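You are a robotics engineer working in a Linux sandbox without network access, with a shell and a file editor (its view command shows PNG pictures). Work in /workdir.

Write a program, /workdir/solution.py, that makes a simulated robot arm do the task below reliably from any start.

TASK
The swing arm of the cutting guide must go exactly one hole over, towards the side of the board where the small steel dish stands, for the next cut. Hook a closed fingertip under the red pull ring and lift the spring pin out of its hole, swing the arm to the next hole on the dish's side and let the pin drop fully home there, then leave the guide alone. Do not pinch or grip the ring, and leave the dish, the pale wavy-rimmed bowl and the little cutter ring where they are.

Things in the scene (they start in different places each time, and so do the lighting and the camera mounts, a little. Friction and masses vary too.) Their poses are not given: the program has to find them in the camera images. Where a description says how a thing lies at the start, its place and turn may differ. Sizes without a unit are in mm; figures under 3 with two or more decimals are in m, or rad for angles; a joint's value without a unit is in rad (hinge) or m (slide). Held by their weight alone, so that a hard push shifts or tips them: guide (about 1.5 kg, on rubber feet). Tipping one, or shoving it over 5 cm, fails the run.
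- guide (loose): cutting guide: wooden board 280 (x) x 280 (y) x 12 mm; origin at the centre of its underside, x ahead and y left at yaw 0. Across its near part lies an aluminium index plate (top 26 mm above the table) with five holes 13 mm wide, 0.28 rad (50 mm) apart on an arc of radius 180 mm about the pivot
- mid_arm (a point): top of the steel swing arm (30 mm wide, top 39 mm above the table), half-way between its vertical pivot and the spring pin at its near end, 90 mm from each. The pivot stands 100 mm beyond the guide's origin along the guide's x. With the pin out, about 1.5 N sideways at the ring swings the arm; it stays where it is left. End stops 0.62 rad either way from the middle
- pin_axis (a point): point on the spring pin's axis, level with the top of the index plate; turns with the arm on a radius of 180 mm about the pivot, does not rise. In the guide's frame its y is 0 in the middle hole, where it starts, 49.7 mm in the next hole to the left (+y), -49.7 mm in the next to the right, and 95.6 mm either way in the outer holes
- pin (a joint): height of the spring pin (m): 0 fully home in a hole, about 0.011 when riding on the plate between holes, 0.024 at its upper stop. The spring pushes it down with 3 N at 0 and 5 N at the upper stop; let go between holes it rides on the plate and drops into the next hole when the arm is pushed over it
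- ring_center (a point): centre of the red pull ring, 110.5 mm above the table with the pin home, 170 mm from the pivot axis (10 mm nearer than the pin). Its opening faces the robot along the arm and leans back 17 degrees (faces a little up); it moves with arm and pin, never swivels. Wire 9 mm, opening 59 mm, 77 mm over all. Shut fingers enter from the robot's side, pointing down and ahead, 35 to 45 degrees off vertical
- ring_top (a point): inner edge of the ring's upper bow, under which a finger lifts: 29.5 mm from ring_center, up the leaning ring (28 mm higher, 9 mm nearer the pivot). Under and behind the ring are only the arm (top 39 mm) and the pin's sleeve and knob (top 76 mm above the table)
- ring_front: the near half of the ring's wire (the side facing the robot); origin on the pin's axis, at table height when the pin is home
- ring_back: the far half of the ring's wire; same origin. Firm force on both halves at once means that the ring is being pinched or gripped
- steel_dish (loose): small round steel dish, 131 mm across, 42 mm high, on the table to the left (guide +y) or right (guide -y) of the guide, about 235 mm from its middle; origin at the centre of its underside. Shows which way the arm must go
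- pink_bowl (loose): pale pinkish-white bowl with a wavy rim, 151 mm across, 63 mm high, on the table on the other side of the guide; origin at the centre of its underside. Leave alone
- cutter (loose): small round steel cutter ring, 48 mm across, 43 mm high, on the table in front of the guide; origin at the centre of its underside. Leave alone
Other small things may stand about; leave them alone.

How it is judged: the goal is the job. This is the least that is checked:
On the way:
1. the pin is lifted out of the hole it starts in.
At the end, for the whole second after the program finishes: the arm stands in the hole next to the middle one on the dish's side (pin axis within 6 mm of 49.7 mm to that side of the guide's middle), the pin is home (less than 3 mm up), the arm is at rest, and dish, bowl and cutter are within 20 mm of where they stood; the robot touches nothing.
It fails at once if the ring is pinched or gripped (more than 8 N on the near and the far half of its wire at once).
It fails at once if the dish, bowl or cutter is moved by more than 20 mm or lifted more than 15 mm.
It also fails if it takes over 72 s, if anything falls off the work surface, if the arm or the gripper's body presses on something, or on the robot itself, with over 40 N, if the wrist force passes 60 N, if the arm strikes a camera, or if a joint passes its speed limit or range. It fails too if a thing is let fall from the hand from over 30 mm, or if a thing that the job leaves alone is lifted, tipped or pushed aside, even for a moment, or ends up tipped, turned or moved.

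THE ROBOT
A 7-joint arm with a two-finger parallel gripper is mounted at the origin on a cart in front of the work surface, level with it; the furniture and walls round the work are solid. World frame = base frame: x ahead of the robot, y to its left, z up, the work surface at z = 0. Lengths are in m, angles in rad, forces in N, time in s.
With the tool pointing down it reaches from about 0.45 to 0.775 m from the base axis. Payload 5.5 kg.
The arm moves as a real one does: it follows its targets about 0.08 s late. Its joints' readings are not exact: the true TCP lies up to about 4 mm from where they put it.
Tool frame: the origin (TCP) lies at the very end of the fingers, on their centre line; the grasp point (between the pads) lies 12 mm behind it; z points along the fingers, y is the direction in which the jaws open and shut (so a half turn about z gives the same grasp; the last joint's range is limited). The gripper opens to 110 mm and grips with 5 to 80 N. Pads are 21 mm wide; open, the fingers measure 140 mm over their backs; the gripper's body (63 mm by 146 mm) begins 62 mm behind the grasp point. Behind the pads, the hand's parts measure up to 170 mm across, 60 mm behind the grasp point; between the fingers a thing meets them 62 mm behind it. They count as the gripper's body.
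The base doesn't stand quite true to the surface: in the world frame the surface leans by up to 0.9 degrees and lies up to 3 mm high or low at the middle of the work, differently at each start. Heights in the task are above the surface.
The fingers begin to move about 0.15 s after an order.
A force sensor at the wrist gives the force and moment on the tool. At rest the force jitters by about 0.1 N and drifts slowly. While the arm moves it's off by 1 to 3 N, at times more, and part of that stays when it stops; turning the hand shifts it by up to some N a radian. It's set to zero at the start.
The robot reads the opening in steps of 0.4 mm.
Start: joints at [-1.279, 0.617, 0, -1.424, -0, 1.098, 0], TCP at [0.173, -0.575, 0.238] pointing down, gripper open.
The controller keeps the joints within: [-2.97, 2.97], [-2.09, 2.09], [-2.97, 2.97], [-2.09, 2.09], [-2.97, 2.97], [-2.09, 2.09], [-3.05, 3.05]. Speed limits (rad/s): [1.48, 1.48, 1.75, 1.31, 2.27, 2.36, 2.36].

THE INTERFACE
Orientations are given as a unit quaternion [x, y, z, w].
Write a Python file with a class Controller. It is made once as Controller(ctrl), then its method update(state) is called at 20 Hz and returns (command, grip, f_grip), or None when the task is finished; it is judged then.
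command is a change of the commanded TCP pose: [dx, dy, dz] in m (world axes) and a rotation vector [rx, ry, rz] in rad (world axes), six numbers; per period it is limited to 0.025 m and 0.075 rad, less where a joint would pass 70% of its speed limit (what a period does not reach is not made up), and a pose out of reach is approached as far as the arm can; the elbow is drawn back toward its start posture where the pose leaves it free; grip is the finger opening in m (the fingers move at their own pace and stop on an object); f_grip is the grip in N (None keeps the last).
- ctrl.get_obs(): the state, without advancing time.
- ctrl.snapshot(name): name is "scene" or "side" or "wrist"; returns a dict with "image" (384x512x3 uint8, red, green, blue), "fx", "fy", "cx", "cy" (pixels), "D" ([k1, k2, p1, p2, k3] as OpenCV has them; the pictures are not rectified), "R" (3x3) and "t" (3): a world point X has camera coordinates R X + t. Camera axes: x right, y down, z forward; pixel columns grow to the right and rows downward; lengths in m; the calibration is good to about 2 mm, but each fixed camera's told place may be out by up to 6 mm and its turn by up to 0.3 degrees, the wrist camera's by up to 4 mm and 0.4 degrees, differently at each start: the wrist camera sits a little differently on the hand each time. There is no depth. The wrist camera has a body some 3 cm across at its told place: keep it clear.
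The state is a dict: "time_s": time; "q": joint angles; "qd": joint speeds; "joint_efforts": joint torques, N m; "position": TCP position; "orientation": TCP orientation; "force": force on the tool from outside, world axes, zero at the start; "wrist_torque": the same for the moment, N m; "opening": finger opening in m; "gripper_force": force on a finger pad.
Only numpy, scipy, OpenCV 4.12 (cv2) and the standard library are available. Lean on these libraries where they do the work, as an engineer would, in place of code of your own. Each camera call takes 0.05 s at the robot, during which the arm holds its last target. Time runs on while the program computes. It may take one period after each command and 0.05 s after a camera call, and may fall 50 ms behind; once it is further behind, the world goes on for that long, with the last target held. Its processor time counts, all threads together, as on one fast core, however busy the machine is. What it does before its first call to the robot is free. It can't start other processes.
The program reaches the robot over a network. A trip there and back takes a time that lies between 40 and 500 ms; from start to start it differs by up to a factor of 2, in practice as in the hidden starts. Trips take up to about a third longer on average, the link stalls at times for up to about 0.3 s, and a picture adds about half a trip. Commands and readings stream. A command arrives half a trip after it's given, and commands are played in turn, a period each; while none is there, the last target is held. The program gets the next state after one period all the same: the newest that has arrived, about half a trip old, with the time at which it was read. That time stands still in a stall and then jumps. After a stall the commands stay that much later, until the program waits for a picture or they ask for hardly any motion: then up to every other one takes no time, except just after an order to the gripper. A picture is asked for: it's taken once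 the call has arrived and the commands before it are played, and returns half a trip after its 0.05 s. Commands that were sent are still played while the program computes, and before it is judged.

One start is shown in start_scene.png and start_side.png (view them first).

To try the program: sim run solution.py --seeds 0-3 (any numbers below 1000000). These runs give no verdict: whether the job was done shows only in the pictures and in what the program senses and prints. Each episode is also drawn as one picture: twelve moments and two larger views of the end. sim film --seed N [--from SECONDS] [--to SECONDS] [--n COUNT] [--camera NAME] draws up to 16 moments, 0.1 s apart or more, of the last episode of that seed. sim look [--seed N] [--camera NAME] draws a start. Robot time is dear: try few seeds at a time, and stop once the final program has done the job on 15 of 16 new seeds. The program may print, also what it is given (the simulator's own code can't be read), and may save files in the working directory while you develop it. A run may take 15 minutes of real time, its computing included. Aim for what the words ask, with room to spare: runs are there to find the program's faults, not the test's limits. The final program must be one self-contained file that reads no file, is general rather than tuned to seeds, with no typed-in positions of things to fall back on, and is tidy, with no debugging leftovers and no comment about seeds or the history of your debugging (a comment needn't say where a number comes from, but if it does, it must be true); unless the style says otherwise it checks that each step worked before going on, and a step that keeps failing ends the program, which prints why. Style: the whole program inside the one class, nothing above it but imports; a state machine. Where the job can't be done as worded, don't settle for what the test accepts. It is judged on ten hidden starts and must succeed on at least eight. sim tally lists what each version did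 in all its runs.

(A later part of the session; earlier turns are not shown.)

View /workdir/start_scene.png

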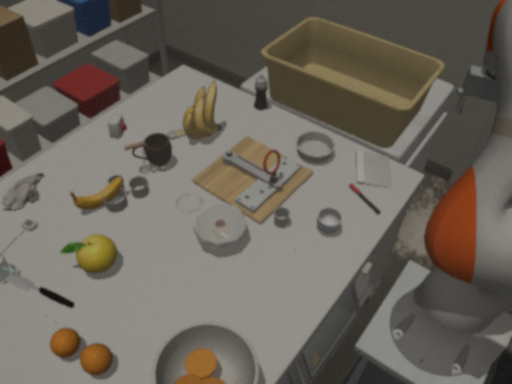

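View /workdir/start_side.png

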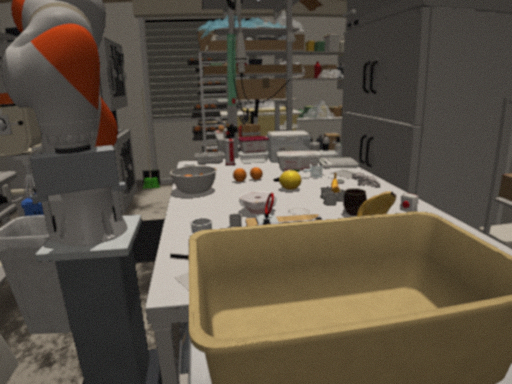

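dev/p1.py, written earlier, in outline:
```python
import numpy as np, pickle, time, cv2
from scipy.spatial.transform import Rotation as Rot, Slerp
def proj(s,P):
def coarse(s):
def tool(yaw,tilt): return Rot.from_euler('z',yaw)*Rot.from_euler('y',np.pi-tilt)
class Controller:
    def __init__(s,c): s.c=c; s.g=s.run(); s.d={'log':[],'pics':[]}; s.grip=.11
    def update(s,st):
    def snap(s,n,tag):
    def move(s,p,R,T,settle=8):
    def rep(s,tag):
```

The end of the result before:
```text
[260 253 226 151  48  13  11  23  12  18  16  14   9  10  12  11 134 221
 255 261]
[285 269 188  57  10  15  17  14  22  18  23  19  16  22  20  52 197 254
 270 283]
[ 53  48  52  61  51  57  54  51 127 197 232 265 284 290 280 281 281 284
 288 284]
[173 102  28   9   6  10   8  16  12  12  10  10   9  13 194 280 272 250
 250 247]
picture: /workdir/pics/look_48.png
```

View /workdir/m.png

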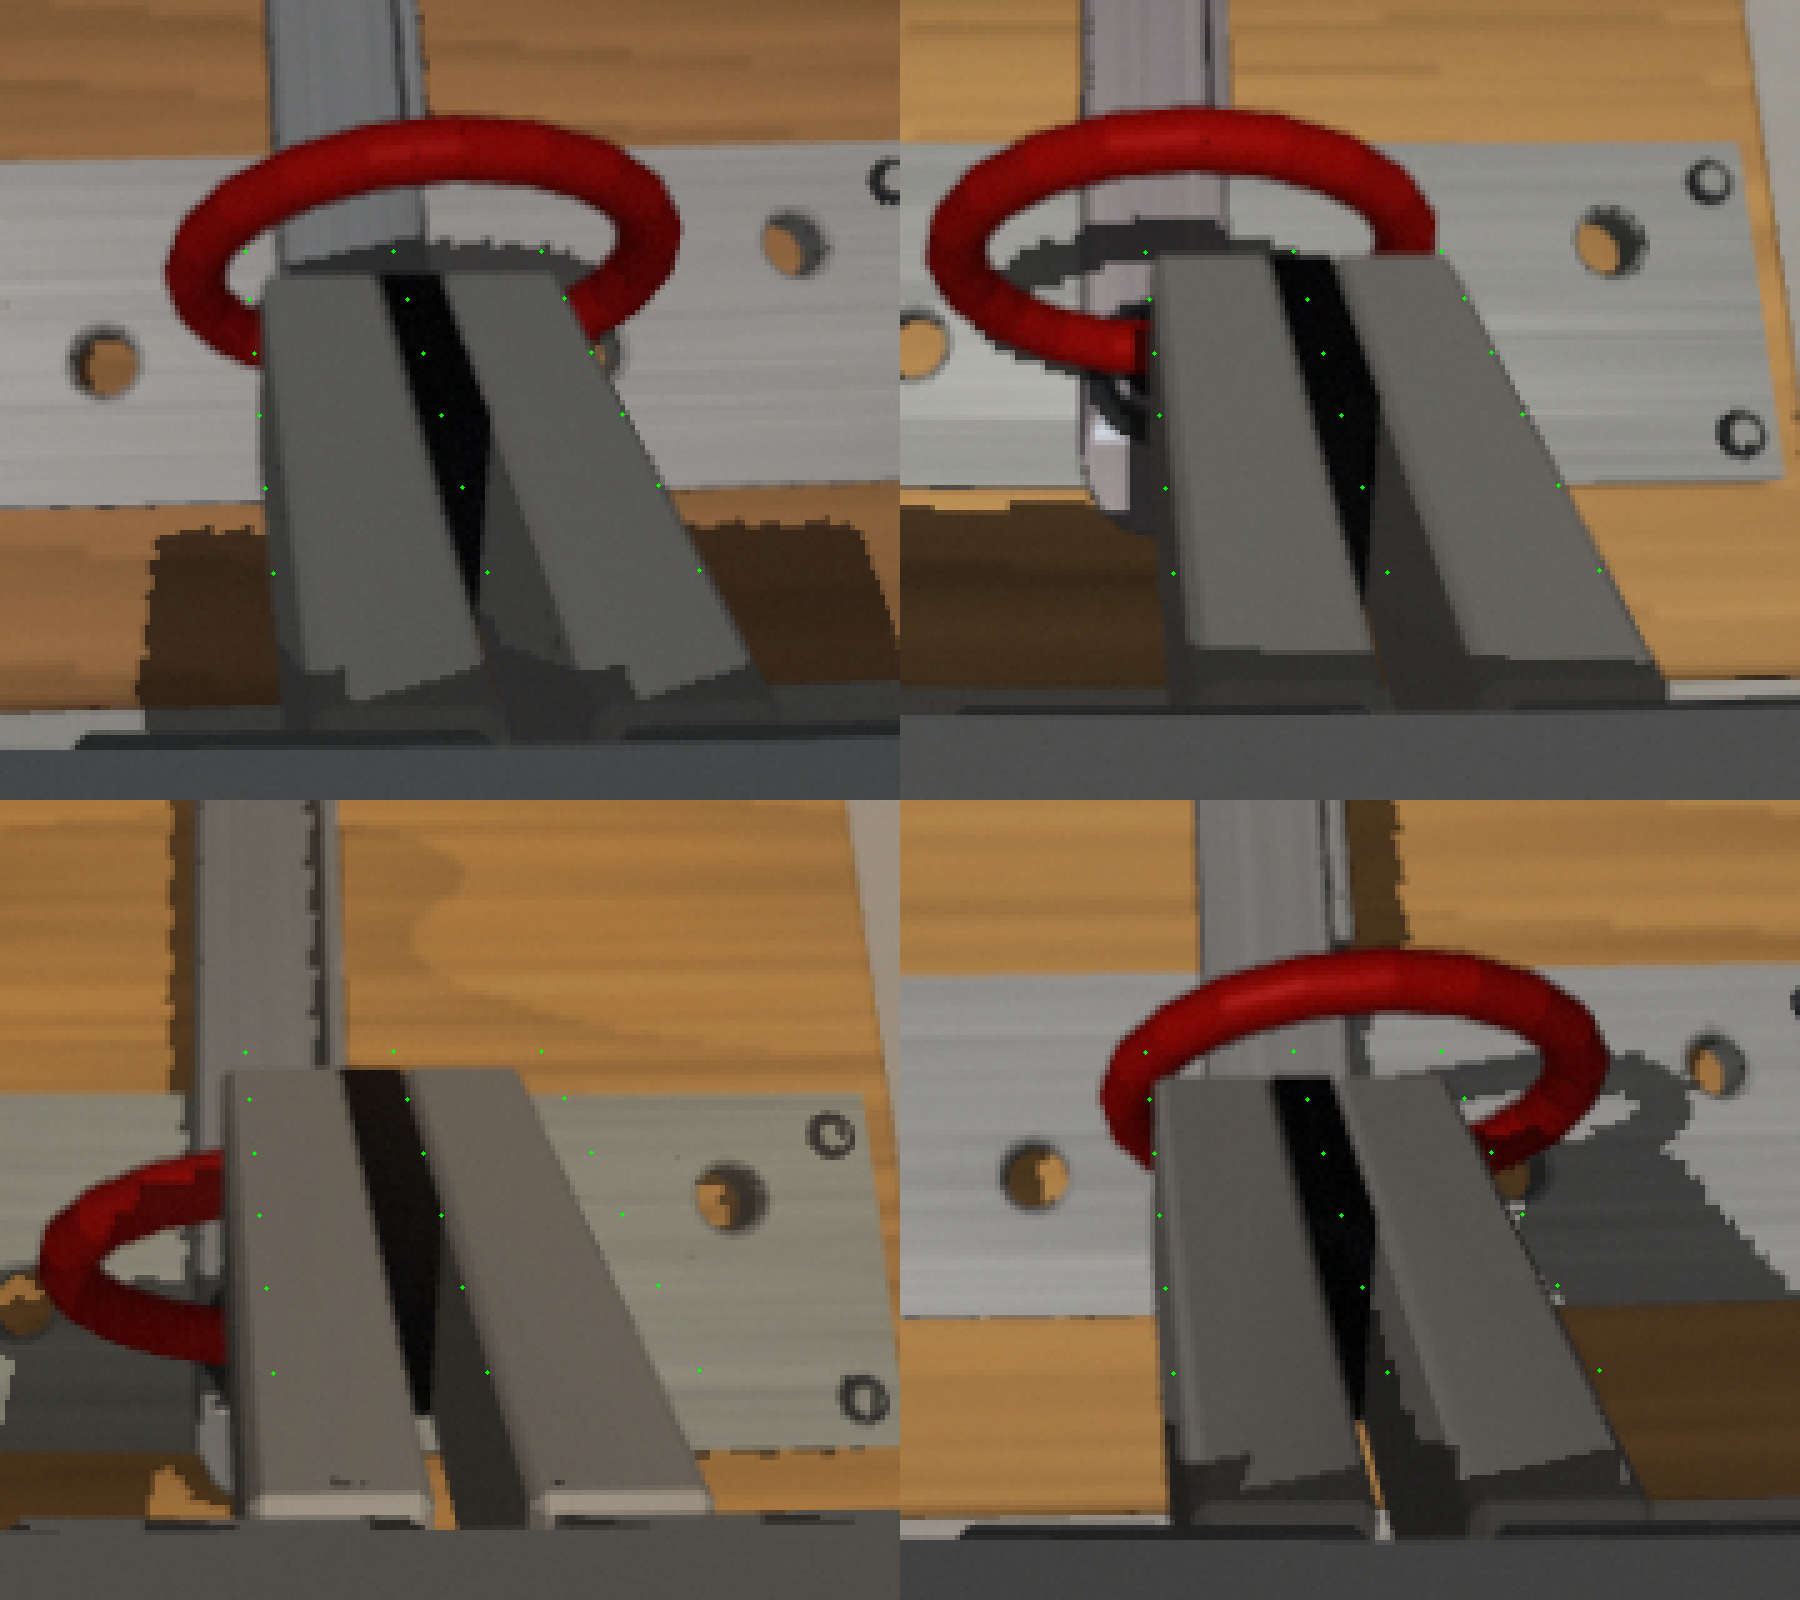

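```bash
cd /workdir; cat > dev/a3.py <<'E'
import pickle,glob,cv2,numpy as np
from p1 import proj,coarse
ref=pickle.load(open(sorted(glob.glob('data/p0*'))[0],'rb'))['scene']
K=np.array([[ref['fx'],0,ref['cx']],[0,ref['fy'],ref['cy']],[0,0,1]])
sift=cv2.SIFT_create(contrastThreshold=.01)
def feat(im):
    g=cv2.resize(cv2.cvtColor(im,cv2.COLOR_RGB2GRAY),None,fx=2,fy=2,interpolation=cv2.INTER_CUBIC)
    k,d=sift.detectAndCompute(cv2.normalize(g,None,0,255,cv2.NORM_MINMAX),None); return (np.array([a.pt for a in k])+.5)/2-.5,d
k0,d0=feat(ref['image'])
x=cv2.undistortPoints(k0[:,None],K,ref['D'])[:,0]; ray=np.c_[x,np.ones(len(x))]@ref['R']; o=-ref['R'].T@ref['t']
W=o+ray*((.02-o[2])/ray[:,2:]); ok=(W[:,0]>.35)&(W[:,0]<1.25)&(W[:,1]>-.5)&(W[:,1]<.7)&(np.hypot(W[:,0]-.62,W[:,1]-.03)>.3)
W=W[ok];d0=d0[ok]; out={}
for seed,i in [(s,s+1) for s in range(6)]+[(s,s+3) for s in range(6,46)]:
    im=cv2.imread(f'pics/look_{i}.png')[...,::-1].copy(); k,d=feat(im)
    m=[a for a,b in cv2.BFMatcher().knnMatch(d0,d,2) if a.distance<.8*b.distance]
    _,r,t,inl=cv2.solvePnPRansac(W[[a.queryIdx for a in m]],k[[a.trainIdx for a in m]],K,ref['D'],cv2.Rodrigues(ref['R'])[0],ref['t'].copy().reshape(3,1),True,500,2.)
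    s=dict(ref,image=im,R=cv2.Rodrigues(r)[0],t=t.ravel()); out[seed]=s
    sc,x,y,yaw=coarse(s); rx,ry=x-.07*np.cos(yaw),y-.07*np.sin(yaw)
    print(seed,len(inl),'%.0f x %.3f y %.3f yaw %.2f ring r %.3f rel yaw %.2f'%(sc,x,y,yaw,np.hypot(rx,ry),yaw-np.arctan2(ry,rx)))
pickle.dump(out,open('data/looks.pkl','wb'))
E
python3 dev/a3.py
```

```text
0 74 1861 x 0.660 y -0.045 yaw -0.21 ring r 0.592 rel yaw -0.16
1 171 1943 x 0.630 y 0.035 yaw 0.18 ring r 0.562 rel yaw 0.14
2 31 1950 x 0.655 y -0.100 yaw -0.18 ring r 0.593 rel yaw -0.03
3 64 1954 x 0.635 y -0.135 yaw 0.03 ring r 0.581 rel yaw 0.27
4 76 1981 x 0.650 y 0.045 yaw -0.18 ring r 0.584 rel yaw -0.28
5 92 1822 x 0.660 y 0.155 yaw -0.09 ring r 0.612 rel yaw -0.36
6 90 1871 x 0.665 y -0.060 yaw -0.06 ring r 0.598 rel yaw 0.03
7 122 1980 x 0.625 y 0.110 yaw -0.12 ring r 0.568 rel yaw -0.33
8 80 1877 x 0.600 y 0.075 yaw 0.12 ring r 0.535 rel yaw -0.00
9 102 1952 x 0.675 y 0.030 yaw 0.12 ring r 0.606 rel yaw 0.08
10 74 1919 x 0.640 y 0.055 yaw -0.15 ring r 0.575 rel yaw -0.26
11 33 1958 x 0.600 y 0.030 yaw -0.21 ring r 0.533 rel yaw -0.29
12 75 1887 x 0.620 y 0.020 yaw -0.12 ring r 0.551 rel yaw -0.17
13 73 1957 x 0.655 y 0.085 yaw -0.09 ring r 0.592 rel yaw -0.24
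14 58 1871 x 0.640 y 0.065 yaw 0.15 ring r 0.573 rel yaw 0.05
15 80 1997 x 0.650 y 0.110 yaw -0.18 ring r 0.594 rel yaw -0.39
16 82 1986 x 0.675 y -0.050 yaw -0.06 ring r 0.607 rel yaw 0.02
17 76 1934 x 0.715 y -0.030 yaw -0.06 ring r 0.646 rel yaw -0.02
18 80 1885 x 0.700 y 0.075 yaw -0.18 ring r 0.637 rel yaw -0.32
19 77 1977 x 0.595 y 0.150 yaw -0.18 ring r 0.551 rel yaw -0.48
20 29 1809 x 0.640 y -0.095 yaw 0.03 ring r 0.578 rel yaw 0.20
21 59 1959 x 0.655 y 0.025 yaw -0.15 ring r 0.587 rel yaw -0.21
22 87 1793 x 0.650 y 0.055 yaw 0.06 ring r 0.582 rel yaw -0.03
23 17 1871 x 0.645 y 0.060 yaw -0.15 ring r 0.580 rel yaw -0.27
24 105 707 x 0.655 y -0.080 yaw -0.03 ring r 0.590 rel yaw 0.10
25 68 1927 x 0.620 y -0.095 yaw -0.06 ring r 0.558 rel yaw 0.10
26 89 1949 x 0.655 y 0.055 yaw 0.09 ring r 0.587 rel yaw 0.01
27 85 1919 x 0.695 y -0.055 yaw -0.06 ring r 0.627 rel yaw 0.02
28 96 1897 x 0.685 y 0.015 yaw -0.21 ring r 0.617 rel yaw -0.26
29 92 1915 x 0.625 y 0.005 yaw -0.09 ring r 0.555 rel yaw -0.11
30 66 1937 x 0.680 y 0.090 yaw 0.03 ring r 0.616 rel yaw -0.11
31 78 1922 x 0.610 y 0.015 yaw -0.03 ring r 0.540 rel yaw -0.06
32 90 1914 x 0.640 y 0.045 yaw -0.06 ring r 0.572 rel yaw -0.15
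33 80 1945 x 0.695 y 0.005 yaw -0.09 ring r 0.625 rel yaw -0.11
34 114 1748 x 0.615 y 0.120 yaw 0.06 ring r 0.557 rel yaw -0.15
35 61 1850 x 0.605 y -0.020 yaw 0.18 ring r 0.537 rel yaw 0.24
36 94 1980 x 0.620 y 0.060 yaw -0.03 ring r 0.554 rel yaw -0.14
37 50 1873 x 0.600 y 0.005 yaw 0.06 ring r 0.530 rel yaw 0.06
38 68 1902 x 0.625 y 0.050 yaw 0.06 ring r 0.557 rel yaw -0.02
39 67 1912 x 0.635 y -0.030 yaw -0.09 ring r 0.566 rel yaw -0.05
40 68 1946 x 0.685 y 0.050 yaw -0.18 ring r 0.619 rel yaw -0.28
41 101 1934 x 0.690 y 0.110 yaw 0.12 ring r 0.629 rel yaw -0.04
42 75 1962 x 0.680 y 0.115 yaw 0.06 ring r 0.620 rel yaw -0.12
43 77 1856 x 0.660 y -0.055 yaw 0.15 ring r 0.594 rel yaw 0.26
44 70 1931 x 0.675 y -0.100 yaw 0.18 ring r 0.616 rel yaw 0.36
45 31 1904 x 0.615 y 0.080 yaw 0.09 ring r 0.550 rel yaw -0.04
```

```bash
cd /workdir; cat > dev/g.py <<'E'
import numpy as np
from scipy.spatial.transform import Rotation as Rot
from scipy.optimize import least_squares
np.set_printoptions(precision=2,suppress=True)
al=np.linspace(0,2*np.pi,720); l=np.radians(17)
ring=34*(np.cos(al)[:,None]*[np.sin(l),0,np.cos(l)]+np.sin(al)[:,None]*[0,1,0])
def clear(R,p):
    q=(ring-p)@R; e=np.stack([np.maximum(abs(q[:,0])-10.5,0),np.maximum(abs(q[:,1])-15,0),np.maximum(q[:,2],0)],1); return np.linalg.norm(e,axis=1).min()-4.5
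for a,b in[(42,0),(36,0),(33,15),(30,20),(27,25),(30,28),(22,0),(24,28)]:
    R=(Rot.from_euler('y',180-a,degrees=True)*Rot.from_euler('x',b,degrees=True)).as_matrix()
    q=ring@R
    def dist(c): return [np.hypot(q[:,0]-c[0]+10.5,q[:,1]-c[1]-s*15) for s in(1,-1)]
    top=q[q[:,0].argmin()]
    c=least_squares(lambda c:[d.min()-4.5 for d in dist(c)],[top[0]+20,top[1]/2]).x
    idx=[d.argmin() for d in dist(c)]; N=[R@np.r_[q[i,:2]-c+[10.5,-s*15],0]/4.5 for i,s in zip(idx,(1,-1))]
    p=R@np.r_[c,q[idx,2].max()+16]
    print(a,b,'tcp',p,'zc',q[idx,2],'N',N[0],N[1])
    for dz in(10,14,18):
        print('   drop',dz,[round(min(clear(R,p+[0,dy,-dz]-R[:,2]*k) for k in range(0,50,2)),1) for dy in(-6,-3,0,3,6)],'out',[round(clear(R,p+[0,0,-dz]-R[:,2]*k),1) for k in (30,40,50)])
E
python3 dev/g.py
```

```text
42 0 tcp [8.52 0.   6.54] zc [-15.16 -15.16] N [0.66 0.45 0.6 ] [ 0.66 -0.45  0.6 ]
   drop 10 [np.float64(2.1), np.float64(4.0), np.float64(5.8), np.float64(4.0), np.float64(2.1)] out [np.float64(8.2), np.float64(15.3), np.float64(23.8)]
   drop 14 [np.float64(3.9), np.float64(6.1), np.float64(8.0), np.float64(6.1), np.float64(3.9)] out [np.float64(9.0), np.float64(14.7), np.float64(22.6)]
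   drop 18 [np.float64(3.9), np.float64(6.1), np.float64(8.0), np.float64(6.1), np.float64(3.9)] out [np.float64(10.5), np.float64(14.7), np.float64(21.7)]
36 0 tcp [6.21 0.   6.74] zc [-17.8 -17.8] N [0.74 0.39 0.54] [ 0.74 -0.39  0.54]
   drop 10 [np.float64(1.7), np.float64(3.6), np.float64(5.2), np.float64(3.6), np.float64(1.7)] out [np.float64(7.2), np.float64(14.2), np.float64(22.4)]
   drop 14 [np.float64(3.5), np.float64(5.5), np.float64(7.2), np.float64(5.5), np.float64(3.5)] out [np.float64(7.9), np.float64(13.3), np.float64(21.1)]
   drop 18 [np.float64(2.9), np.float64(5.0), np.float64(6.9), np.float64(5.0), np.float64(2.9)] out [np.float64(9.3), np.float64(13.0), np.float64(19.9)]
33 15 tcp [ 7.19 -5.35  3.15] zc [-22.65 -13.39] N [0.83 0.36 0.43] [ 0.67 -0.46  0.58]
   drop 10 [np.float64(1.8), np.float64(4.1), np.float64(3.9), np.float64(2.4), np.float64(0.7)] out [np.float64(3.9), np.float64(6.6), np.float64(14.6)]
   drop 14 [np.float64(0.2), np.float64(2.8), np.float64(5.3), np.float64(3.7), np.float64(1.8)] out [np.float64(5.3), np.float64(6.3), np.float64(12.8)]
   drop 18 [np.float64(-1.4), np.float64(0.9), np.float64(3.1), np.float64(4.8), np.float64(2.8)] out [np.float64(6.6), np.float64(6.8), np.float64(11.6)]
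30 20 tcp [ 6.41 -7.7   1.93] zc [-24.65 -11.92] N [0.87 0.35 0.35] [ 0.65 -0.49  0.58]
   drop 10 [np.float64(0.5), np.float64(3.1), np.float64(3.2), np.float64(1.8), np.float64(0.2)] out [np.float64(3.2), np.float64(4.0), np.float64(11.1)]
   drop 14 [np.float64(-1.3), np.float64(1.2), np.float64(3.8), np.float64(2.8), np.float64(1.0)] out [np.float64(4.3), np.float64(4.4), np.float64(9.4)]
   drop 18 [np.float64(-3.4), np.float64(-1.0), np.float64(1.4), np.float64(3.6), np.float64(1.8)] out [np.float64(5.3), np.float64(5.3), np.float64(8.2)]
27 25 tcp [  5.45 -10.36   0.64] zc [-26.42  -9.89] N [0.9  0.35 0.27] [ 0.62 -0.52  0.59]
   drop 10 [np.float64(-1.2), np.float64(1.7), np.float64(2.5), np.float64(1.1), np.float64(-0.4)] out [np.float64(2.5), np.float64(2.5), np.float64(7.5)]
   drop 14 [np.float64(-2.6), np.float64(-0.0), np.float64(2.4), np.float64(1.8), np.float64(0.2)] out [np.float64(3.3), np.float64(3.3), np.float64(5.9)]
   drop 18 [np.float64(-4.5), np.float64(-2.2), np.float64(0.0), np.float64(2.2), np.float64(0.7)] out [np.float64(4.0), np.float64(4.0), np.float64(5.0)]
30 28 tcp [  7.14 -12.18  -0.53] zc [-25.92  -6.72] N [0.88 0.38 0.28] [ 0.51 -0.57  0.64]
   drop 10 [np.float64(-3.1), np.float64(-0.3), np.float64(2.3), np.float64(1.1), np.float64(-0.5)] out [np.float64(2.5), np.float64(2.5), np.float64(5.6)]
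   drop 14 [np.float64(-4.5), np.float64(-2.2), np.float64(0.3), np.float64(1.7), np.float64(0.0)] out [np.float64(3.3), np.float64(3.3), np.float64(4.5)]
   drop 18 [np.float64(-4.5), np.float64(-4.4), np.float64(-2.0), np.float64(0.4), np.float64(0.4)] out [np.float64(3.9), np.float64(3.9), np.float64(4.2)]
22 0 tcp [1.02 0.   8.07] zc [-23.1 -23.1] N [0.87 0.33 0.35] [ 0.87 -0.33  0.35]
   drop 10 [np.float64(0.9), np.float64(2.3), np.float64(3.5), np.float64(2.3), np.float64(0.9)] out [np.float64(4.9), np.float64(11.1), np.float64(19.4)]
   drop 14 [np.float64(2.1), np.float64(3.6), np.float64(4.9), np.float64(3.6), np.float64(2.1)] out [np.float64(5.1), np.float64(9.8), np.float64(17.0)]
   drop 18 [np.float64(3.3), np.float64(5.0), np.float64(6.3), np.float64(5.0), np.float64(3.3)] out [np.float64(6.3), np.float64(8.8), np.float64(15.1)]
24 28 tcp [  4.3  -12.25  -0.3 ] zc [-27.71  -8.46] N [0.92 0.33 0.22] [ 0.59 -0.56  0.59]
   drop 10 [np.float64(-2.5), np.float64(0.4), np.float64(1.9), np.float64(0.6), np.float64(-0.7)] out [np.float64(1.9), np.float64(1.9), np.float64(5.0)]
   drop 14 [np.float64(-3.7), np.float64(-1.0), np.float64(1.6), np.float64(1.1), np.float64(-0.4)] out [np.float64(2.5), np.float64(2.5), np.float64(3.7)]
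   drop 18 [np.float64(-4.5), np.float64(-2.9), np.float64(-0.5), np.float64(1.5), np.float64(-0.1)] out [np.float64(3.0), np.float64(3.0), np.float64(3.2)]
```

```bash
cd /workdir; cat > solution.py <<'E'
from collections import deque

import cv2
import numpy as np
from scipy.ndimage import map_coordinates
from scipy.optimize import least_squares
from scipy.spatial.transform import Rotation, Slerp


class Controller:
    """Moves the cutting guide's swing arm one hole towards the steel dish.

    A state machine: a state looks, decides, queues a motion and names the next
    state, which runs when that motion has been played.

    Poses are 4x4 matrices. The arm's frame has its origin under the pivot and x
    from the pin to the pivot. `angle` is its turn against the board (negative
    with the pin on the left) and `lift` is the height of the pin.
    """

    # The guide and its neighbours (m, rad).
    BOARD_HALF, BOARD_TOP = 0.14, 0.012
    PIVOT_X, PIN_RADIUS, HOLE_STEP = 0.10, 0.18, 0.28
    RING_CENTRE = np.array([-0.17, 0.0, 0.1105])
    RING_RADIUS, WIRE_RADIUS, RING_LEAN = 0.034, 0.0045, np.radians(17)
    DISH_RIM, BOWL_RIM = (0.0655, 0.042), (0.0755, 0.063)  # radius, height
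    DISH_DISTANCE = 0.235

    # The robot. The shut fingers form a bar, given by its half sizes.
    PERIOD = 0.05
    BAR_X, BAR_Y = 0.0105, 0.015
    SHOULDER = np.array([0.0, 0.0, 0.36])
    WRIST_TO_TCP = 0.2835
    WRIST_NEAREST = 0.415  # the elbow meets its limit with the wrist 0.412 from the shoulder

    #PARAMS
    #STATES

    # ------------------------------------------------------------------ vision

    def find_board(self, view):
        """Rough pose of the guide: the best square of wood in a top view of the table."""
        cell = 0.005
        x, y = np.meshgrid(np.arange(0.3, 1.0, cell), np.arange(-0.45, 0.45, cell), indexing="ij")
        top = self.sample(view, view["image"], np.dstack([x, y, np.full_like(x, self.BOARD_TOP)]))
        top = np.log(top + 4.0)
        top -= np.median(top, axis=(0, 1))
        warmth, yellow = top[..., 0] - top[..., 2], top[..., 1] - top[..., 2]
        wood = (warmth > 0.15) & (yellow > 0.2 * warmth) & (yellow < 0.75 * warmth)
        u, v = np.mgrid[-48:49, -48:49] * cell
        best = (0.0, None)
        for yaw in np.arange(-0.75, 0.76, 0.03):
            c, s = np.cos(yaw), np.sin(yaw)
            size = np.maximum(abs(c * u + s * v), abs(c * v - s * u))
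            square = 2.0 * (size < self.BOARD_HALF) - (size < self.BOARD_HALF + 0.03)
            score = cv2.filter2D(wood.astype(np.float32), -1, square, borderType=cv2.BORDER_CONSTANT)
            i = np.unravel_index(score.argmax(), score.shape)
            if score[i] > best[0]:
                best = (score[i], self.pose([x[i], y[i], 0], [0, 0, yaw]))
        covered = best[0] * (cell / (2 * self.BOARD_HALF)) ** 2
        self.dbg = covered
        return best[1] if covered > 0.3 else None

    def fit_board(self, view, guide, reaches):
        """Refine the guide's pose on the board's edges, searching `reaches` (m) around them."""
        image = view["image"].astype(np.float32) + 4.0
        warmth = np.log(image[..., 0] / image[..., 2])
        is_hidden = (self.hand_mask(view) | cv2.dilate(self.red_mask(view), np.ones((7, 7)))).astype(np.float32)
        along = np.linspace(-0.13, 0.13, 53)
        outward = np.repeat([[1.0, 0, 0], [0, 1, 0], [-1, 0, 0], [0, -1, 0]], len(along), axis=0)
        rim = (self.BOARD_HALF * outward + np.tile(along, 4)[:, None] * np.cross([0, 0, 1], outward)
               + [0, 0, self.BOARD_TOP])
        eye = view["pose"][:3, 3]
        start, change = guide, np.zeros(6)
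        for reach in reaches:
            steps = np.linspace(-reach, reach, 61)
            lines = self.apply(guide, rim[:, None] + steps[:, None] * outward[:, None])
            profile = self.sample(view, warmth, lines)
            width = max(1, round(0.0015 / (steps[1] - steps[0])))
            fall = profile[:, :-2 * width] - profile[:, 2 * width:]
            peak = fall.argmax(axis=1)
            near_peak = abs(np.arange(fall.shape[1]) - peak[:, None]) <= width
            weight = np.maximum(fall - 0.5 * fall.max(axis=1, keepdims=True), 0) * near_peak + 1e-9
            offset = weight @ steps[width:-width] / weight.sum(axis=1)
            valid = (fall.max(axis=1) > 0.2) & ~self.sample(view, is_hidden, lines, outside=1).any(axis=1)
            if (valid.reshape(4, -1).sum(axis=1) >= 8).sum() < 3:
                return None
            rays = self.apply(guide, rim + offset[:, None] * outward)[valid] - eye

            def residuals(change):
                to_guide = np.linalg.inv(start @ self.pose(change[:3], change[3:]))
                origin, direction = self.apply(to_guide, eye), rays @ to_guide[:3, :3].T
                hits = origin + direction * (self.BOARD_TOP - origin[2]) / direction[:, 2:]
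                miss = (hits * outward[valid]).sum(axis=1) - self.BOARD_HALF
                return np.r_[miss / 0.0005, change[3:5] / 0.01]

            fit = least_squares(residuals, change, loss="cauchy", x_scale=0.01, ftol=1e-4)
            change = fit.x
            guide = start @ self.pose(change[:3], change[3:])
        self.dbg = (valid.reshape(4, -1).sum(axis=1), np.median(abs(fit.fun)), np.mean(abs(fit.fun) < 2))
        return guide if np.mean(abs(fit.fun) < 2) > 0.7 else None

    def fit_ring(self, view, guide, angle, lift):
        """The arm's angle and the pin's lift, from the outline of the red ring."""
        to_camera = np.linalg.inv(view["pose"]) @ guide
        wire = self.ring_wire()
        expected = self.pixels(view, self.apply(guide @ self.arm_pose(angle, lift), wire))
        red = self.red_mask(view)
        region = np.zeros_like(red)
        cv2.polylines(region, [expected.round().astype(np.int32)], True, 1, 160)
        red &= region
        # Outline points lie half-way between a red pixel and its other-coloured neighbour.
        free = self.hand_mask(view) == 0
        rows, cols = np.nonzero((red[:, 1:] != red[:, :-1]) & free[:, 1:])
        outline = np.c_[cols + 0.5, rows]
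        rows, cols = np.nonzero((red[1:] != red[:-1]) & free[1:])
        outline = np.r_[outline, np.c_[cols, rows + 0.5]]
        if len(outline) < 100:
            return None
        rays = self.rays(view, outline[::2])

        def residuals(state):
            arm = self.arm_pose(state[0] / self.PIN_RADIUS, state[1]) @ self.pose([state[2], 0, 0])
            points = self.apply(to_camera @ arm, wire)
            gap = (points ** 2).sum(axis=1) - (rays @ points.T) ** 2
            miss = np.sqrt(np.maximum(gap.min(axis=1), 1e-12)) - self.WIRE_RADIUS - state[3]
            return np.r_[miss / 0.0004, state[2] / 0.0002, state[3] / 0.0002]

        state = [angle * self.PIN_RADIUS, lift, 0.0, 0.0]
        for loss, scale in (("linear", 1.0), ("cauchy", 1.0)):
            fit = least_squares(residuals, state, loss=loss, f_scale=scale, x_scale=0.001, ftol=1e-4)
            state = fit.x
        self.dbg = (len(rays), state * 1e3, np.median(abs(fit.fun)), np.mean(abs(fit.fun) < 2))
        if np.mean(abs(fit.fun) < 2) < 0.7:
            return None
        return np.array([state[0] / self.PIN_RADIUS, state[1]])

    def find_fingertip(self, views):
        """Shift of the wrist camera (tool frame) that puts the black pads' tip where it is seen."""
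        view = views[0]
        tip = np.array([-self.BAR_X, 0.0, 0.0])
        tip_world = self.apply(view["tcp"], tip)
        col, row = self.pixels(view, tip_world).round().astype(int)
        # Only the pads are dark in every picture; shadows behind them move.
        window = np.max([v["image"][row - 20:row + 30, col - 25:col + 30] for v in views], axis=(0, 3))
        window = cv2.GaussianBlur(window.astype(np.float32), (3, 3), 0.7)
        pad, finger = np.percentile(window[35:], [10, 60])
        dark = (window < pad + 0.35 * (finger - pad)).astype(np.uint8)
        count, labels, stats, _ = cv2.connectedComponentsWithStats(cv2.morphologyEx(dark, cv2.MORPH_OPEN, np.ones((3, 3))))
        if count < 2:
            return None
        strip = labels == 1 + stats[1:, cv2.CC_STAT_AREA].argmax()
        rows, cols = np.nonzero(strip)
        end = np.flatnonzero(strip.sum(axis=1) >= 6).min(initial=len(strip)) - 0.5
        below = (rows > end + 1) & (rows < end + 17)
        if below.sum() < 100:
            return None
        middle = np.polyval(np.polyfit(rows[below], cols[below], 1), end)
        ray = self.rays(view, np.array([[col - 25 + middle, row - 20 + end]]))[0]
        told = self.apply(np.linalg.inv(view["pose"]), tip_world)
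        shift = self.mount[:3, :3] @ (told - ray * (ray @ told))
        self.dbg = (col - 25 + middle, row - 20 + end, pad, finger, below.sum())
        return shift if np.linalg.norm(shift) < 0.008 else None

    def rim_score(self, view, guide, side, rim):
        """How well a round rim of this size shows on that side of the guide (0 to 1)."""
        radius, height = rim
        cell = 0.002
        x, y = np.mgrid[-115:116, -70:71] * cell
        points = np.dstack([x, y + side * self.DISH_DISTANCE, np.full_like(x, height)])
        grey = np.log(view["image"].mean(axis=2) + 10.0)
        top = cv2.GaussianBlur(self.sample(view, grey, self.apply(guide, points)), (0, 0), 0.7)
        slope = np.gradient(top, axis=0) + 1j * np.gradient(top, axis=1)
        doubled = slope ** 2 / (abs(slope) ** 2 + 0.015 ** 2)
        u, v = np.mgrid[-45:46, -45:46] * cell
        band = abs(np.hypot(u, v) - radius + 0.001) < 0.002
        circle = band * np.exp(2j * np.arctan2(v, u)) / band.sum()
        score = cv2.filter2D(doubled.real, -1, circle.real) + cv2.filter2D(doubled.imag, -1, circle.imag)
        return score[45:-45, 45:-45].max()

    def hand_mask(self, view):
        """Pixels that the fingers and the gripper's body may cover."""
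        mask = np.zeros(view["image"].shape[:2], np.uint8)
        corners = np.array([[x * self.BAR_X, y * self.BAR_Y, z] for x in (-1, 1) for y in (-1, 1) for z in (0, -0.08)])
        hull = cv2.convexHull(self.pixels(view, self.apply(view["tcp"], corners)).round().astype(np.int32))
        cv2.fillConvexPoly(mask, hull, 1)
        mask[320:] = 1
        return cv2.dilate(mask, np.ones((9, 9)))

    @staticmethod
    def red_mask(view):
        red, green, blue = np.moveaxis(view["image"].astype(np.float32), 2, 0)
        return (red > 2.2 * np.maximum(green, blue) + 6).astype(np.uint8)

    def sample(self, view, image, points, outside=None):
        """Values of an image at a grid of world points."""
        pixels = self.pixels(view, points).astype(np.float32)
        border = cv2.BORDER_REPLICATE if outside is None else cv2.BORDER_CONSTANT
        return cv2.remap(image.astype(np.float32), pixels, None, cv2.INTER_LINEAR,
                         borderMode=border, borderValue=outside or 0)

    def pixels(self, view, points):
        local = self.apply(np.linalg.inv(view["pose"]), points)
        pixels = cv2.projectPoints(local.reshape(-1, 3), np.zeros(3), np.zeros(3), view["K"], view["D"])[0]
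        return pixels.reshape(local.shape[:-1] + (2,))

    @staticmethod
    def rays(view, pixels):
        """Unit rays through pixels, in the camera's frame."""
        flat = cv2.undistortPoints(pixels[:, None].astype(float), view["K"], view["D"])[:, 0]
        rays = np.c_[flat, np.ones(len(flat))]
        return rays / np.linalg.norm(rays, axis=1, keepdims=True)

    # ---------------------------------------------------------------- geometry

    def arm_pose(self, angle, lift=0.0):
        """The arm's frame in the guide's, raised with the pin."""
        return self.pose([self.PIVOT_X, 0, lift], [0, 0, angle])

    def ring_wire(self):
        """Points on the middle line of the ring's wire, in the arm's frame."""
        turn = np.linspace(0, 2 * np.pi, 180, endpoint=False)[:, None]
        up = np.array([np.sin(self.RING_LEAN), 0, np.cos(self.RING_LEAN)])
        return self.RING_CENTRE + self.RING_RADIUS * (np.cos(turn) * up + np.sin(turn) * [0, 1, 0])

    @staticmethod
    def pose(position, rotvec=(0, 0, 0)):
        matrix = np.eye(4)
        matrix[:3, :3] = cv2.Rodrigues(np.array(rotvec, float))[0]
        matrix[:3, 3] = position
        return matrix

    @staticmethod
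    def apply(pose, points):
        return points @ pose[:3, :3].T + pose[:3, 3]
E
cat > dev/t1.py <<'E'
import sys; sys.path.insert(0,'.')
import pickle,glob,cv2,numpy as np,time
from scipy.spatial.transform import Rotation as Rot
from solution import Controller as C
np.set_printoptions(precision=2,suppress=True,linewidth=200)
c=C.__new__(C)
def mk(p):
    T=np.eye(4);T[:3,:3]=p['R'];T[:3,3]=p['t']
    v=dict(image=p['image'],D=p['D'],K=np.array([[p['fx'],0,p['cx']],[0,p['fy'],p['cy']],[0,0,1]]),pose=np.linalg.inv(T))
    if 'st' in p: v['tcp']=c.pose(p['st']['position'],Rot.from_quat(p['st']['orientation']).as_rotvec())
    return v
def sh(G): return np.r_[G[:3,3]*1e3,Rot.from_matrix(G[:3,:3]).as_rotvec(degrees=True)]
def sc(v,G): return np.array([c.rim_score(v,G,s,r) for s in(1,-1) for r in(c.DISH_RIM,c.BOWL_RIM)])
if __name__=='__main__':
  for f in sorted(glob.glob('data/p1*')):
    d=pickle.load(open(f,'rb')); V=[mk(p) for p in d['pics']]
    t=time.time();G=c.find_board(V[0]); print('coarse',sh(G),c.dbg,time.time()-t)
    c.mount=np.linalg.inv(V[1]['tcp'])@V[1]['pose']
    s=c.find_fingertip([V[1],V[3]]); print('tip',s*1e3,c.dbg)
    c.mount[:3,3]+=s
    for i,v in enumerate(V[1:5]):
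        v['pose']=v['tcp']@c.mount
        t=time.time(); G=c.fit_board(v,G,(.025,.01,.005) if i==0 else(.01,.005)); print(' ',sh(G),c.dbg,round(time.time()-t,3))
        if i==0: print('   rims',sc(v,G),sc(V[0],G))
        if i>0: t=time.time();r=c.fit_ring(v,G,0,0); print('      ring',c.dbg,round(time.time()-t,3))
  for k,p in pickle.load(open('data/looks.pkl','rb')).items():
    v=mk(p); G=c.find_board(v); print(k,round(c.dbg,2),sh(G)[[0,1,5]],sc(v,G))
E
python3 dev/t1.py
```

```text
coarse [650.   -55.     0.     0.     0.   -12.03] 0.6307398 0.12355756759643555
tip [-1.96  1.5   1.26] (np.float64(301.336706774497), np.float64(244.5), np.float64(6.110608959197998), np.float64(88.12821197509766), np.int64(195))
  [659.19 -59.12  -4.92   0.54   0.51 -11.02] (array([53, 53, 26, 53]), np.float64(0.24694153405258046), np.float64(1.0)) 0.038
   rims [0.43 0.53 0.83 0.3 ] [0.46 0.49 0.83 0.57]
  [659.36 -58.86  -4.38   0.66   0.41 -10.9 ] (array([51, 53,  6, 53]), np.float64(0.15609343001032894), np.float64(0.9939393939393939)) 0.025
      ring (88, array([ 0.83,  3.34, -0.16, -0.26]), np.float64(0.43068033097152325), np.float64(1.0)) 0.01
  [659.48 -58.9   -4.37   0.65   0.42 -10.81] (array([46, 51,  0, 53]), np.float64(0.1337875103830377), np.float64(1.0)) 0.02
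      ring (175, array([ 0.58,  2.98, -0.18, -0.3 ]), np.float64(0.3944697411909596), np.float64(1.0)) 0.009
  [659.52 -59.18  -4.14   0.7    0.52 -10.79] (array([46, 46,  0, 48]), np.float64(0.12043329303013106), np.float64(1.0)) 0.02
      ring (104, array([ 0.64,  1.68, -0.58, -0.16]), np.float64(0.34854559211570674), np.float64(0.9905660377358491)) 0.007
coarse [ 640.   -140.      0.      0.      0.      1.72] 0.6371173 0.11179447174072266
tip [-0.69  0.72  0.46] (np.float64(299.72737388020045), np.float64(241.5), np.float64(6.726369953155517), np.float64(99.4168701171875), np.int64(199))
  [ 638.08 -144.4    -7.62    0.25   -0.35    1.78] (array([53, 53, 25, 53]), np.float64(0.08714035118673191), np.float64(1.0)) 0.035
   rims [0.9  0.39 0.41 0.58] [0.85 0.62 0.44 0.5 ]
  [ 638.56 -143.44   -7.03    0.46   -0.39    1.94] (array([53, 53,  0, 53]), np.float64(0.12333435874006815), np.float64(1.0)) 0.03
      ring (array([53, 53,  0, 53]), np.float64(0.12333435874006815), np.float64(1.0)) 0.003
  [ 639.94 -141.95   -6.47    0.53   -0.43    2.07] (array([46, 53,  0, 53]), np.float64(0.1307317010401654), np.float64(1.0)) 0.027
      ring (184, array([-0.37,  3.08, -1.03, -0.32]), np.float64(0.3891775057490321), np.float64(0.978494623655914)) 0.011
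  [ 639.72 -142.05   -6.04    0.5    -0.51    2.08] (array([47, 47,  0, 47]), np.float64(0.148205786038913), np.float64(0.993006993006993)) 0.022
      ring (118, array([ 0.04,  4.79, -0.84, -0.2 ]), np.float64(0.30644025165470423), np.float64(0.9916666666666667)) 0.009
coarse [630.    30.     0.     0.     0.    10.31] 0.643176 0.12066936492919922
tip [-1.74 -2.32  0.57] (np.float64(293.65469291684946), np.float64(243.5), np.float64(19.980917739868165), np.float64(103.30370330810547), np.int64(198))
  [626.72  23.53  -7.07   0.14   1.05  10.33] (array([53, 53, 25, 53]), np.float64(0.2387220472272189), np.float64(1.0)) 0.04
   rims [0.31 0.58 0.91 0.49] [0.51 0.54 0.87 0.54]
  [627.09  24.8   -7.1   -0.07   1.11  10.41] (array([53, 53,  0, 53]), np.float64(0.16178885167894563), np.float64(1.0)) 0.027
      ring (array([53, 53,  0, 53]), np.float64(0.16178885167894563), np.float64(1.0)) 0.003
  [627.42  25.79  -6.89   0.14   1.14  10.49] (array([48, 46,  0, 46]), np.float64(0.12059496181129892), np.float64(1.0)) 0.026
      ring (82, array([ 0.19,  5.28, -0.77, -0.24]), np.float64(0.37431166424898266), np.float64(0.9880952380952381)) 0.012
  [627.47  25.8   -6.48   0.11   1.13  10.46] (array([49, 41,  0, 41]), np.float64(0.12743698790274038), np.float64(1.0)) 0.025
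      ring (array([49, 41,  0, 41]), np.float64(0.12743698790274038), np.float64(1.0)) 0.003
coarse [650.   -95.     0.     0.     0.   -10.31] 0.65529335 0.12056756019592285
tip [-2.46  0.58  1.37] (np.float64(299.5302045216147), np.float64(245.5), np.float64(5.109268569946289), np.float64(84.71269989013672), np.int64(198))
  [ 654.6  -113.04   -9.95    0.23    0.26   -9.7 ] (array([53, 53, 26, 53]), np.float64(0.24003761580593252), np.float64(1.0)) 0.045
   rims [0.45 0.62 0.8  0.43] [0.38 0.47 0.72 0.58]
  [ 655.26 -111.77   -9.55    0.35    0.34   -9.64] (array([53, 53,  8, 53]), np.float64(0.18551072119399326), np.float64(0.9881656804733728)) 0.025
      ring (68, array([ 0.31,  3.42, -0.54, -0.44]), np.float64(0.34528314429743623), np.float64(0.9714285714285714)) 0.007
  [ 655.78 -111.25   -9.4     0.6     0.35   -9.6 ] (array([46, 51,  0, 52]), np.float64(0.1606387547501975), np.float64(1.0)) 0.02
      ring (160, array([ 0.05,  2.42, -0.6 , -0.29]), np.float64(0.38552092688743034), np.float64(0.9938271604938271)) 0.008
  [ 655.8  -111.22   -9.17    0.61    0.39   -9.6 ] (array([46, 46,  0, 47]), np.float64(0.14761369151256032), np.float64(1.0)) 0.019
      ring (94, array([ 0.15,  2.03, -0.95, -0.17]), np.float64(0.26925804095423944), np.float64(0.9895833333333334)) 0.007
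0 0.64 [660.   -45.   -12.03] [0.45 0.49 0.78 0.55]
1 0.64 [630.    30.    10.31] [0.51 0.52 0.85 0.55]
2 0.65 [ 655.   -100.    -10.31] [0.38 0.46 0.73 0.59]
3 0.65 [ 635.   -135.      1.72] [0.8  0.6  0.42 0.41]
4 0.66 [650.    45.   -10.31] [0.79 0.63 0.45 0.52]
5 0.62 [660.   155.    -5.16] [0.84 0.63 0.44 0.52]
6 0.65 [665.   -60.    -1.72] [0.45 0.5  0.81 0.57]
7 0.66 [625.   110.    -6.88] [0.83 0.56 0.45 0.54]
8 0.65 [600.    75.     5.16] [0.8  0.53 0.45 0.5 ]
9 0.65 [675.    30.     6.88] [0.48 0.52 0.83 0.61]
10 0.64 [640.    55.    -8.59] [0.43 0.48 0.8  0.55]
11 0.64 [600.    30.   -12.03] [0.79 0.57 0.34 0.36]
12 0.64 [620.    20.    -6.88] [0.49 0.54 0.84 0.61]
13 0.64 [655.    85.    -5.16] [0.8  0.63 0.43 0.5 ]
14 0.63 [640.    65.     8.59] [0.78 0.49 0.37 0.39]
15 0.68 [650.   110.   -10.31] [0.82 0.67 0.41 0.51]
16 0.67 [675.   -50.    -3.44] [0.84 0.66 0.48 0.54]
17 0.64 [715.   -30.    -3.44] [0.8  0.64 0.43 0.47]
18 0.63 [700.    75.   -10.31] [0.42 0.5  0.81 0.58]
19 0.65 [595.   150.   -10.31] [0.71 0.44 0.49 0.51]
20 0.61 [640.   -95.     1.72] [0.41 0.43 0.75 0.44]
21 0.65 [655.    25.   -10.31] [0.86 0.61 0.45 0.49]
22 0.62 [650.    55.     3.44] [0.81 0.54 0.43 0.49]
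23 0.62 [645.    60.    -8.59] [0.77 0.48 0.39 0.36]
Traceback (most recent call last):
  File "/workdir/dev/t1.py", line 27, in <module>
    v=mk(p); G=c.find_board(v); print(k,round(c.dbg,2),sh(G)[[0,1,5]],sc(v,G))
                                                       ~~^^^
  File "/workdir/dev/t1.py", line 12, in sh
    def sh(G): return np.r_[G[:3,3]*1e3,Rot.from_matrix(G[:3,:3]).as_rotvec(degrees=True)]
                            ~^^^^^^
TypeError: 'NoneType' object is not subscriptable
```

```bash
cd /workdir; python3 -c "
import cv2,numpy as np
ims=[cv2.imread(f'pics/look_{s+3}.png')[90:330,130:400] for s in range(6,46)]
cv2.imwrite('m.png',np.vstack([np.hstack(ims[i:i+8]) for i in range(0,40,8)]))"
```

View /workdir/m.png

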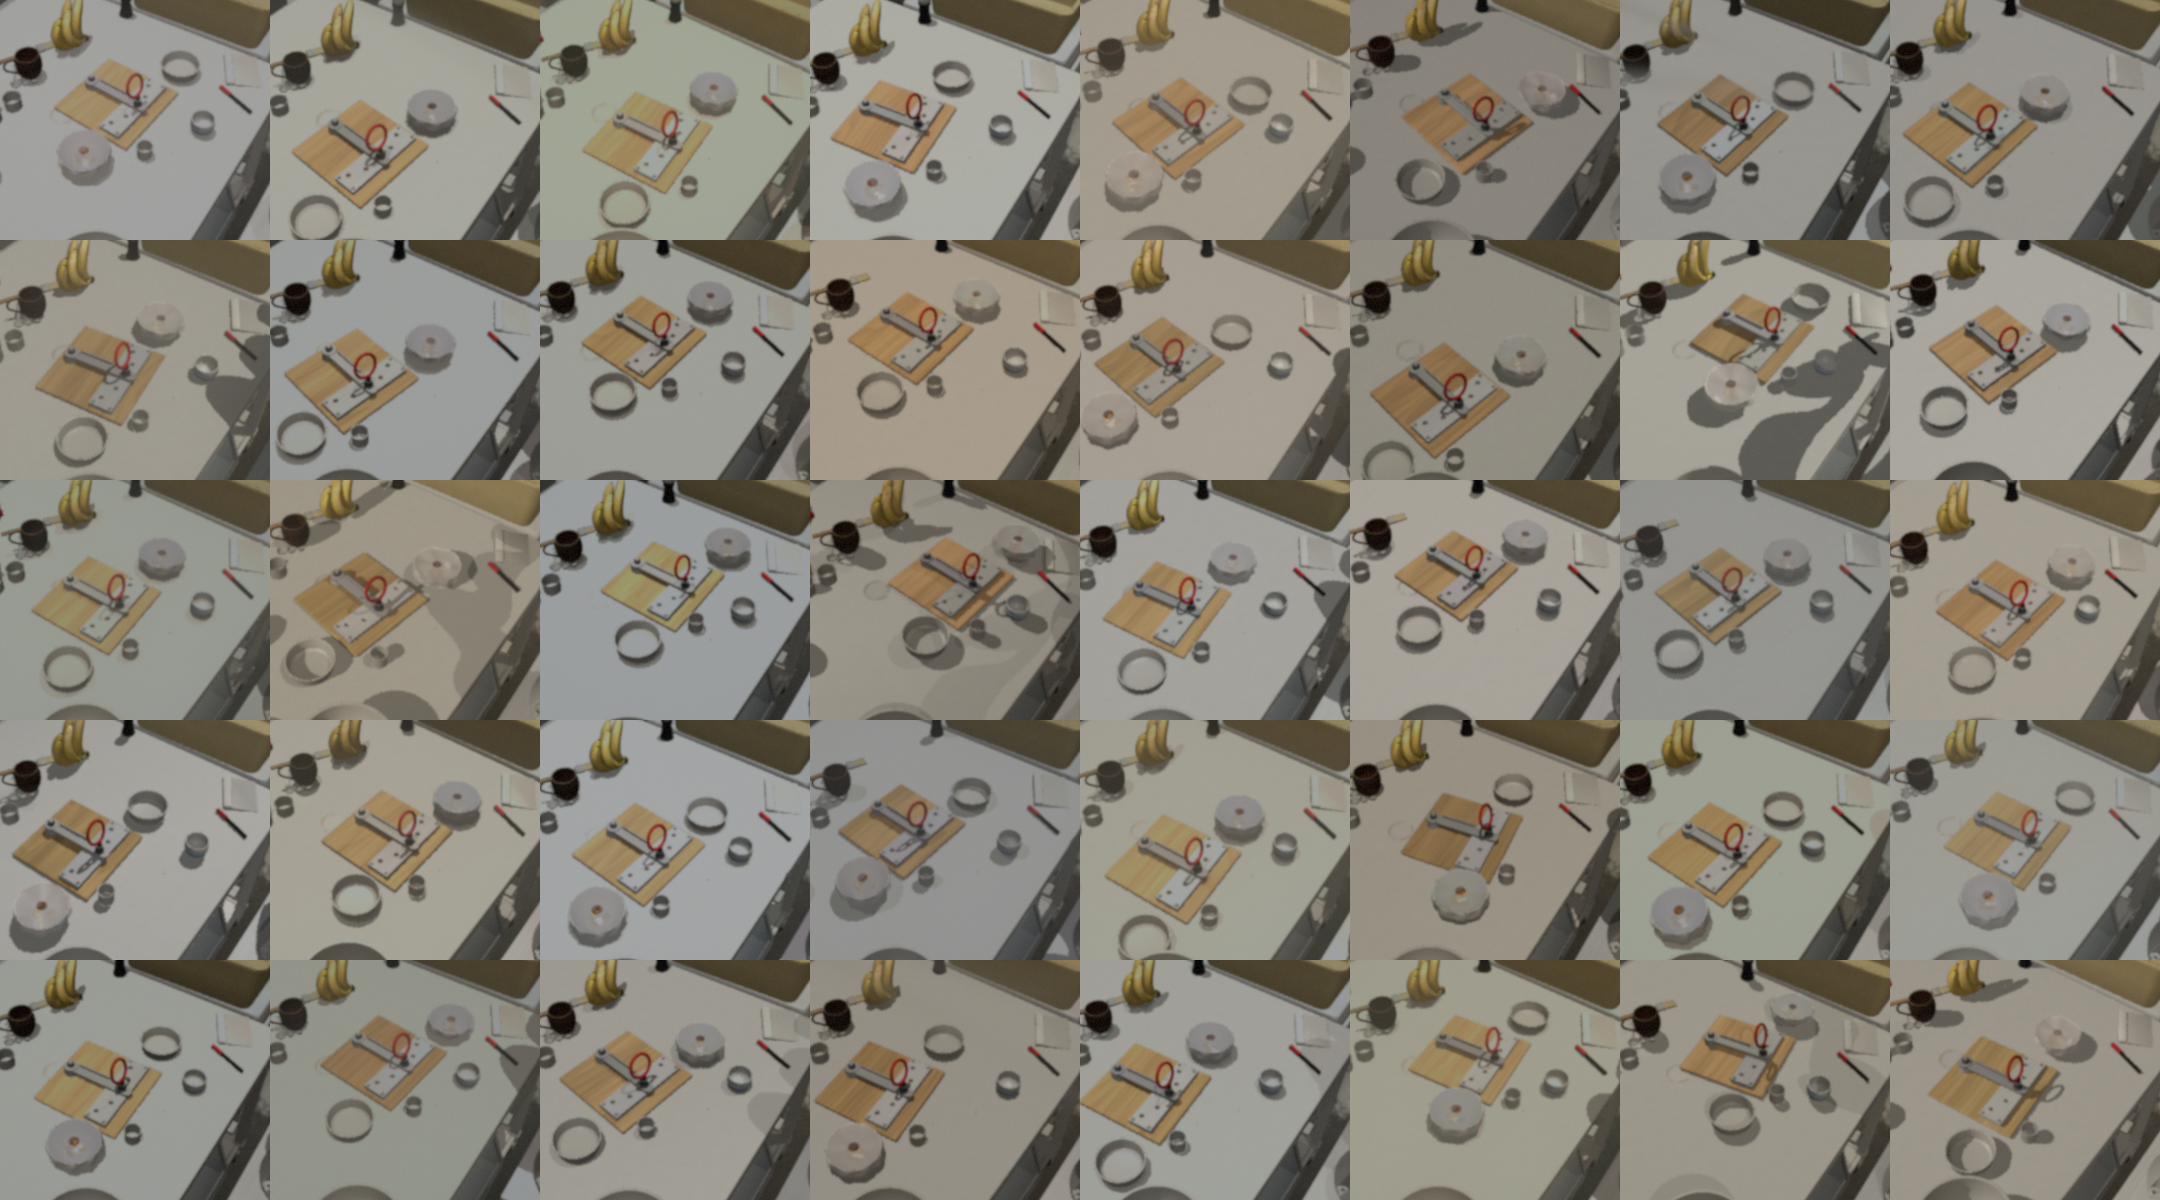

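```bash
cd /workdir; cat > dev/g2.py <<'E'
import numpy as np
from scipy.spatial.transform import Rotation as Rot
from scipy.optimize import least_squares,minimize
np.set_printoptions(precision=2,suppress=True)
al=np.linspace(0,2*np.pi,720); l=np.radians(17)
ring=34*(np.cos(al)[:,None]*[np.sin(l),0,np.cos(l)]+np.sin(al)[:,None]*[0,1,0])
def clear(R,p):
    q=(ring-p)@R; e=np.stack([np.maximum(abs(q[:,0])-10.5,0),np.maximum(abs(q[:,1])-15,0),np.maximum(q[:,2],0)],1); return np.linalg.norm(e,axis=1).min()-4.5
for a,b in[(40,0),(35,0),(25,0),(34,10),(32.5,15),(30,20),(27,24)]:
  for roll in((0,) if b==0 else (-20,-10,0,10,20)):
    R=(Rot.from_euler('y',180-a,degrees=True)*Rot.from_euler('x',b,degrees=True)*Rot.from_euler('z',roll,degrees=True)).as_matrix()
    q=ring@R
    def dist(c): return [np.hypot(q[:,0]-c[0]+10.5,q[:,1]-c[1]-s*15) for s in(1,-1)]
    top=q[q[:,0].argmin()]
    c=least_squares(lambda c:[d.min()-4.5 for d in dist(c)],[top[0]+20,top[1]/2]).x
    idx=[d.argmin() for d in dist(c)]; N=[R@np.r_[q[i,:2]-c+[10.5,-s*15],0]/4.5 for i,s in zip(idx,(1,-1))]
    z=q[idx,2].max()+14
    r=minimize(lambda w:-clear(R,R@np.r_[w,z]),c+[4,0],method='Nelder-Mead')
    w=-N[0][1]/N[1][1]; F=N[0]+w*N[1]
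    print(a,b,roll,'clear %.1f'%-r.fun,r.x-c,'N',N[0],N[1],'eff a %.1f'%np.degrees(np.arctan2(F[2],F[0])))
E
python3 dev/g2.py
```

```text
40 0 0 clear 13.3 [16.84 -0.  ] N [0.68 0.45 0.57] [ 0.68 -0.45  0.57] eff a 40.0
35 0 0 clear 336115769380174042826898032277136428855459840.0 [ 3.36e+44 -1.44e+30] N [0.75 0.39 0.53] [ 0.75 -0.39  0.53] eff a 35.0
25 0 0 clear 33457755094351538894330056300427537171873792.0 [3.35e+43 1.40e+28] N [0.85 0.33 0.4 ] [ 0.85 -0.33  0.4 ] eff a 25.0
34 10 -20 clear 296124556082232435493199073392238240244695040.0 [2.95e+44 2.44e+43] N [0.65 0.71 0.29] [ 0.82 -0.07  0.57] eff a 34.0
34 10 -10 clear 288503596984338274011327344539766720554860544.0 [ 2.88e+44 -6.65e+42] N [0.74 0.55 0.38] [ 0.79 -0.21  0.58] eff a 34.0
34 10 0 clear 306595003531480120046375328258974651248541696.0 [ 3.04e+44 -3.62e+43] N [0.8  0.38 0.46] [ 0.7  -0.44  0.56] eff a 34.0
34 10 10 clear 163915806592504059412693240874791555114729472.0 [ 1.63e+44 -1.25e+43] N [0.83 0.24 0.51] [ 0.57 -0.64  0.52] eff a 34.0
34 10 20 clear 9.0 [13.62  3.49] N [0.83 0.16 0.53] [ 0.37 -0.83  0.43] eff a 34.0
32.5 15 -20 clear 223916771167209802838904881115195157688352768.0 [2.24e+44 1.14e+43] N [0.72 0.64 0.26] [ 0.83 -0.07  0.55] eff a 32.5
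32.5 15 -10 clear 229953370486851064926571492425415675816706048.0 [ 2.29e+44 -2.47e+43] N [0.8  0.5  0.35] [ 0.79 -0.21  0.57] eff a 32.5
32.5 15 0 clear 87983950459560808298233996727371873394884608.0 [ 8.77e+43 -7.00e+42] N [0.84 0.36 0.42] [ 0.67 -0.46  0.58] eff a 32.5
32.5 15 10 clear 9.5 [13.28  3.05] N [0.85 0.25 0.46] [ 0.48 -0.7   0.53] eff a 32.5
32.5 15 20 clear 7.2 [14.37  6.02] N [0.85 0.17 0.49] [ 0.24 -0.87  0.43] eff a 32.5
30 20 -20 clear 121401265320507191850566397658783373110280192.0 [ 1.21e+44 -6.42e+41] N [0.77 0.61 0.19] [ 0.86 -0.03  0.51] eff a 30.0
30 20 -10 clear 84424306776431443149926737194088583816806400.0 [8.41e+43 6.81e+42] N [0.84 0.46 0.29] [ 0.79 -0.26  0.56] eff a 30.0
30 20 0 clear 88211282757456621093071968842894169604096.0 [ 8.67e+40 -1.61e+40] N [0.87 0.35 0.35] [ 0.65 -0.49  0.58] eff a 30.0
30 20 10 clear 8.3 [12.69  4.11] N [0.88 0.26 0.4 ] [ 0.42 -0.73  0.55] eff a 30.0
30 20 20 clear 4.9 [13.75  8.05] N [0.88 0.21 0.42] [ 0.07 -0.9   0.42] eff a 30.0
27 24 -20 clear 31196635162425.5 [ 2.85e+13 -1.27e+13] N [0.8  0.59 0.12] [0.89 0.02 0.45] eff a -153.0
27 24 -10 clear 627196239176092782156138383746793472.0 [ 6.10e+35 -1.46e+35] N [0.87 0.45 0.22] [ 0.82 -0.21  0.53] eff a 27.0
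27 24 0 clear 12039172893699849202005091527412676558848.0 [ 1.17e+40 -2.98e+39] N [0.9  0.33 0.29] [ 0.64 -0.51  0.58] eff a 27.0
27 24 10 clear 6.9 [11.67  5.11] N [0.91 0.25 0.34] [ 0.28 -0.79  0.54] eff a 27.0
27 24 20 clear 2.2 [11.74  9.51] N [0.91 0.25 0.34] [-0.13 -0.91  0.39] eff a 27.0
```

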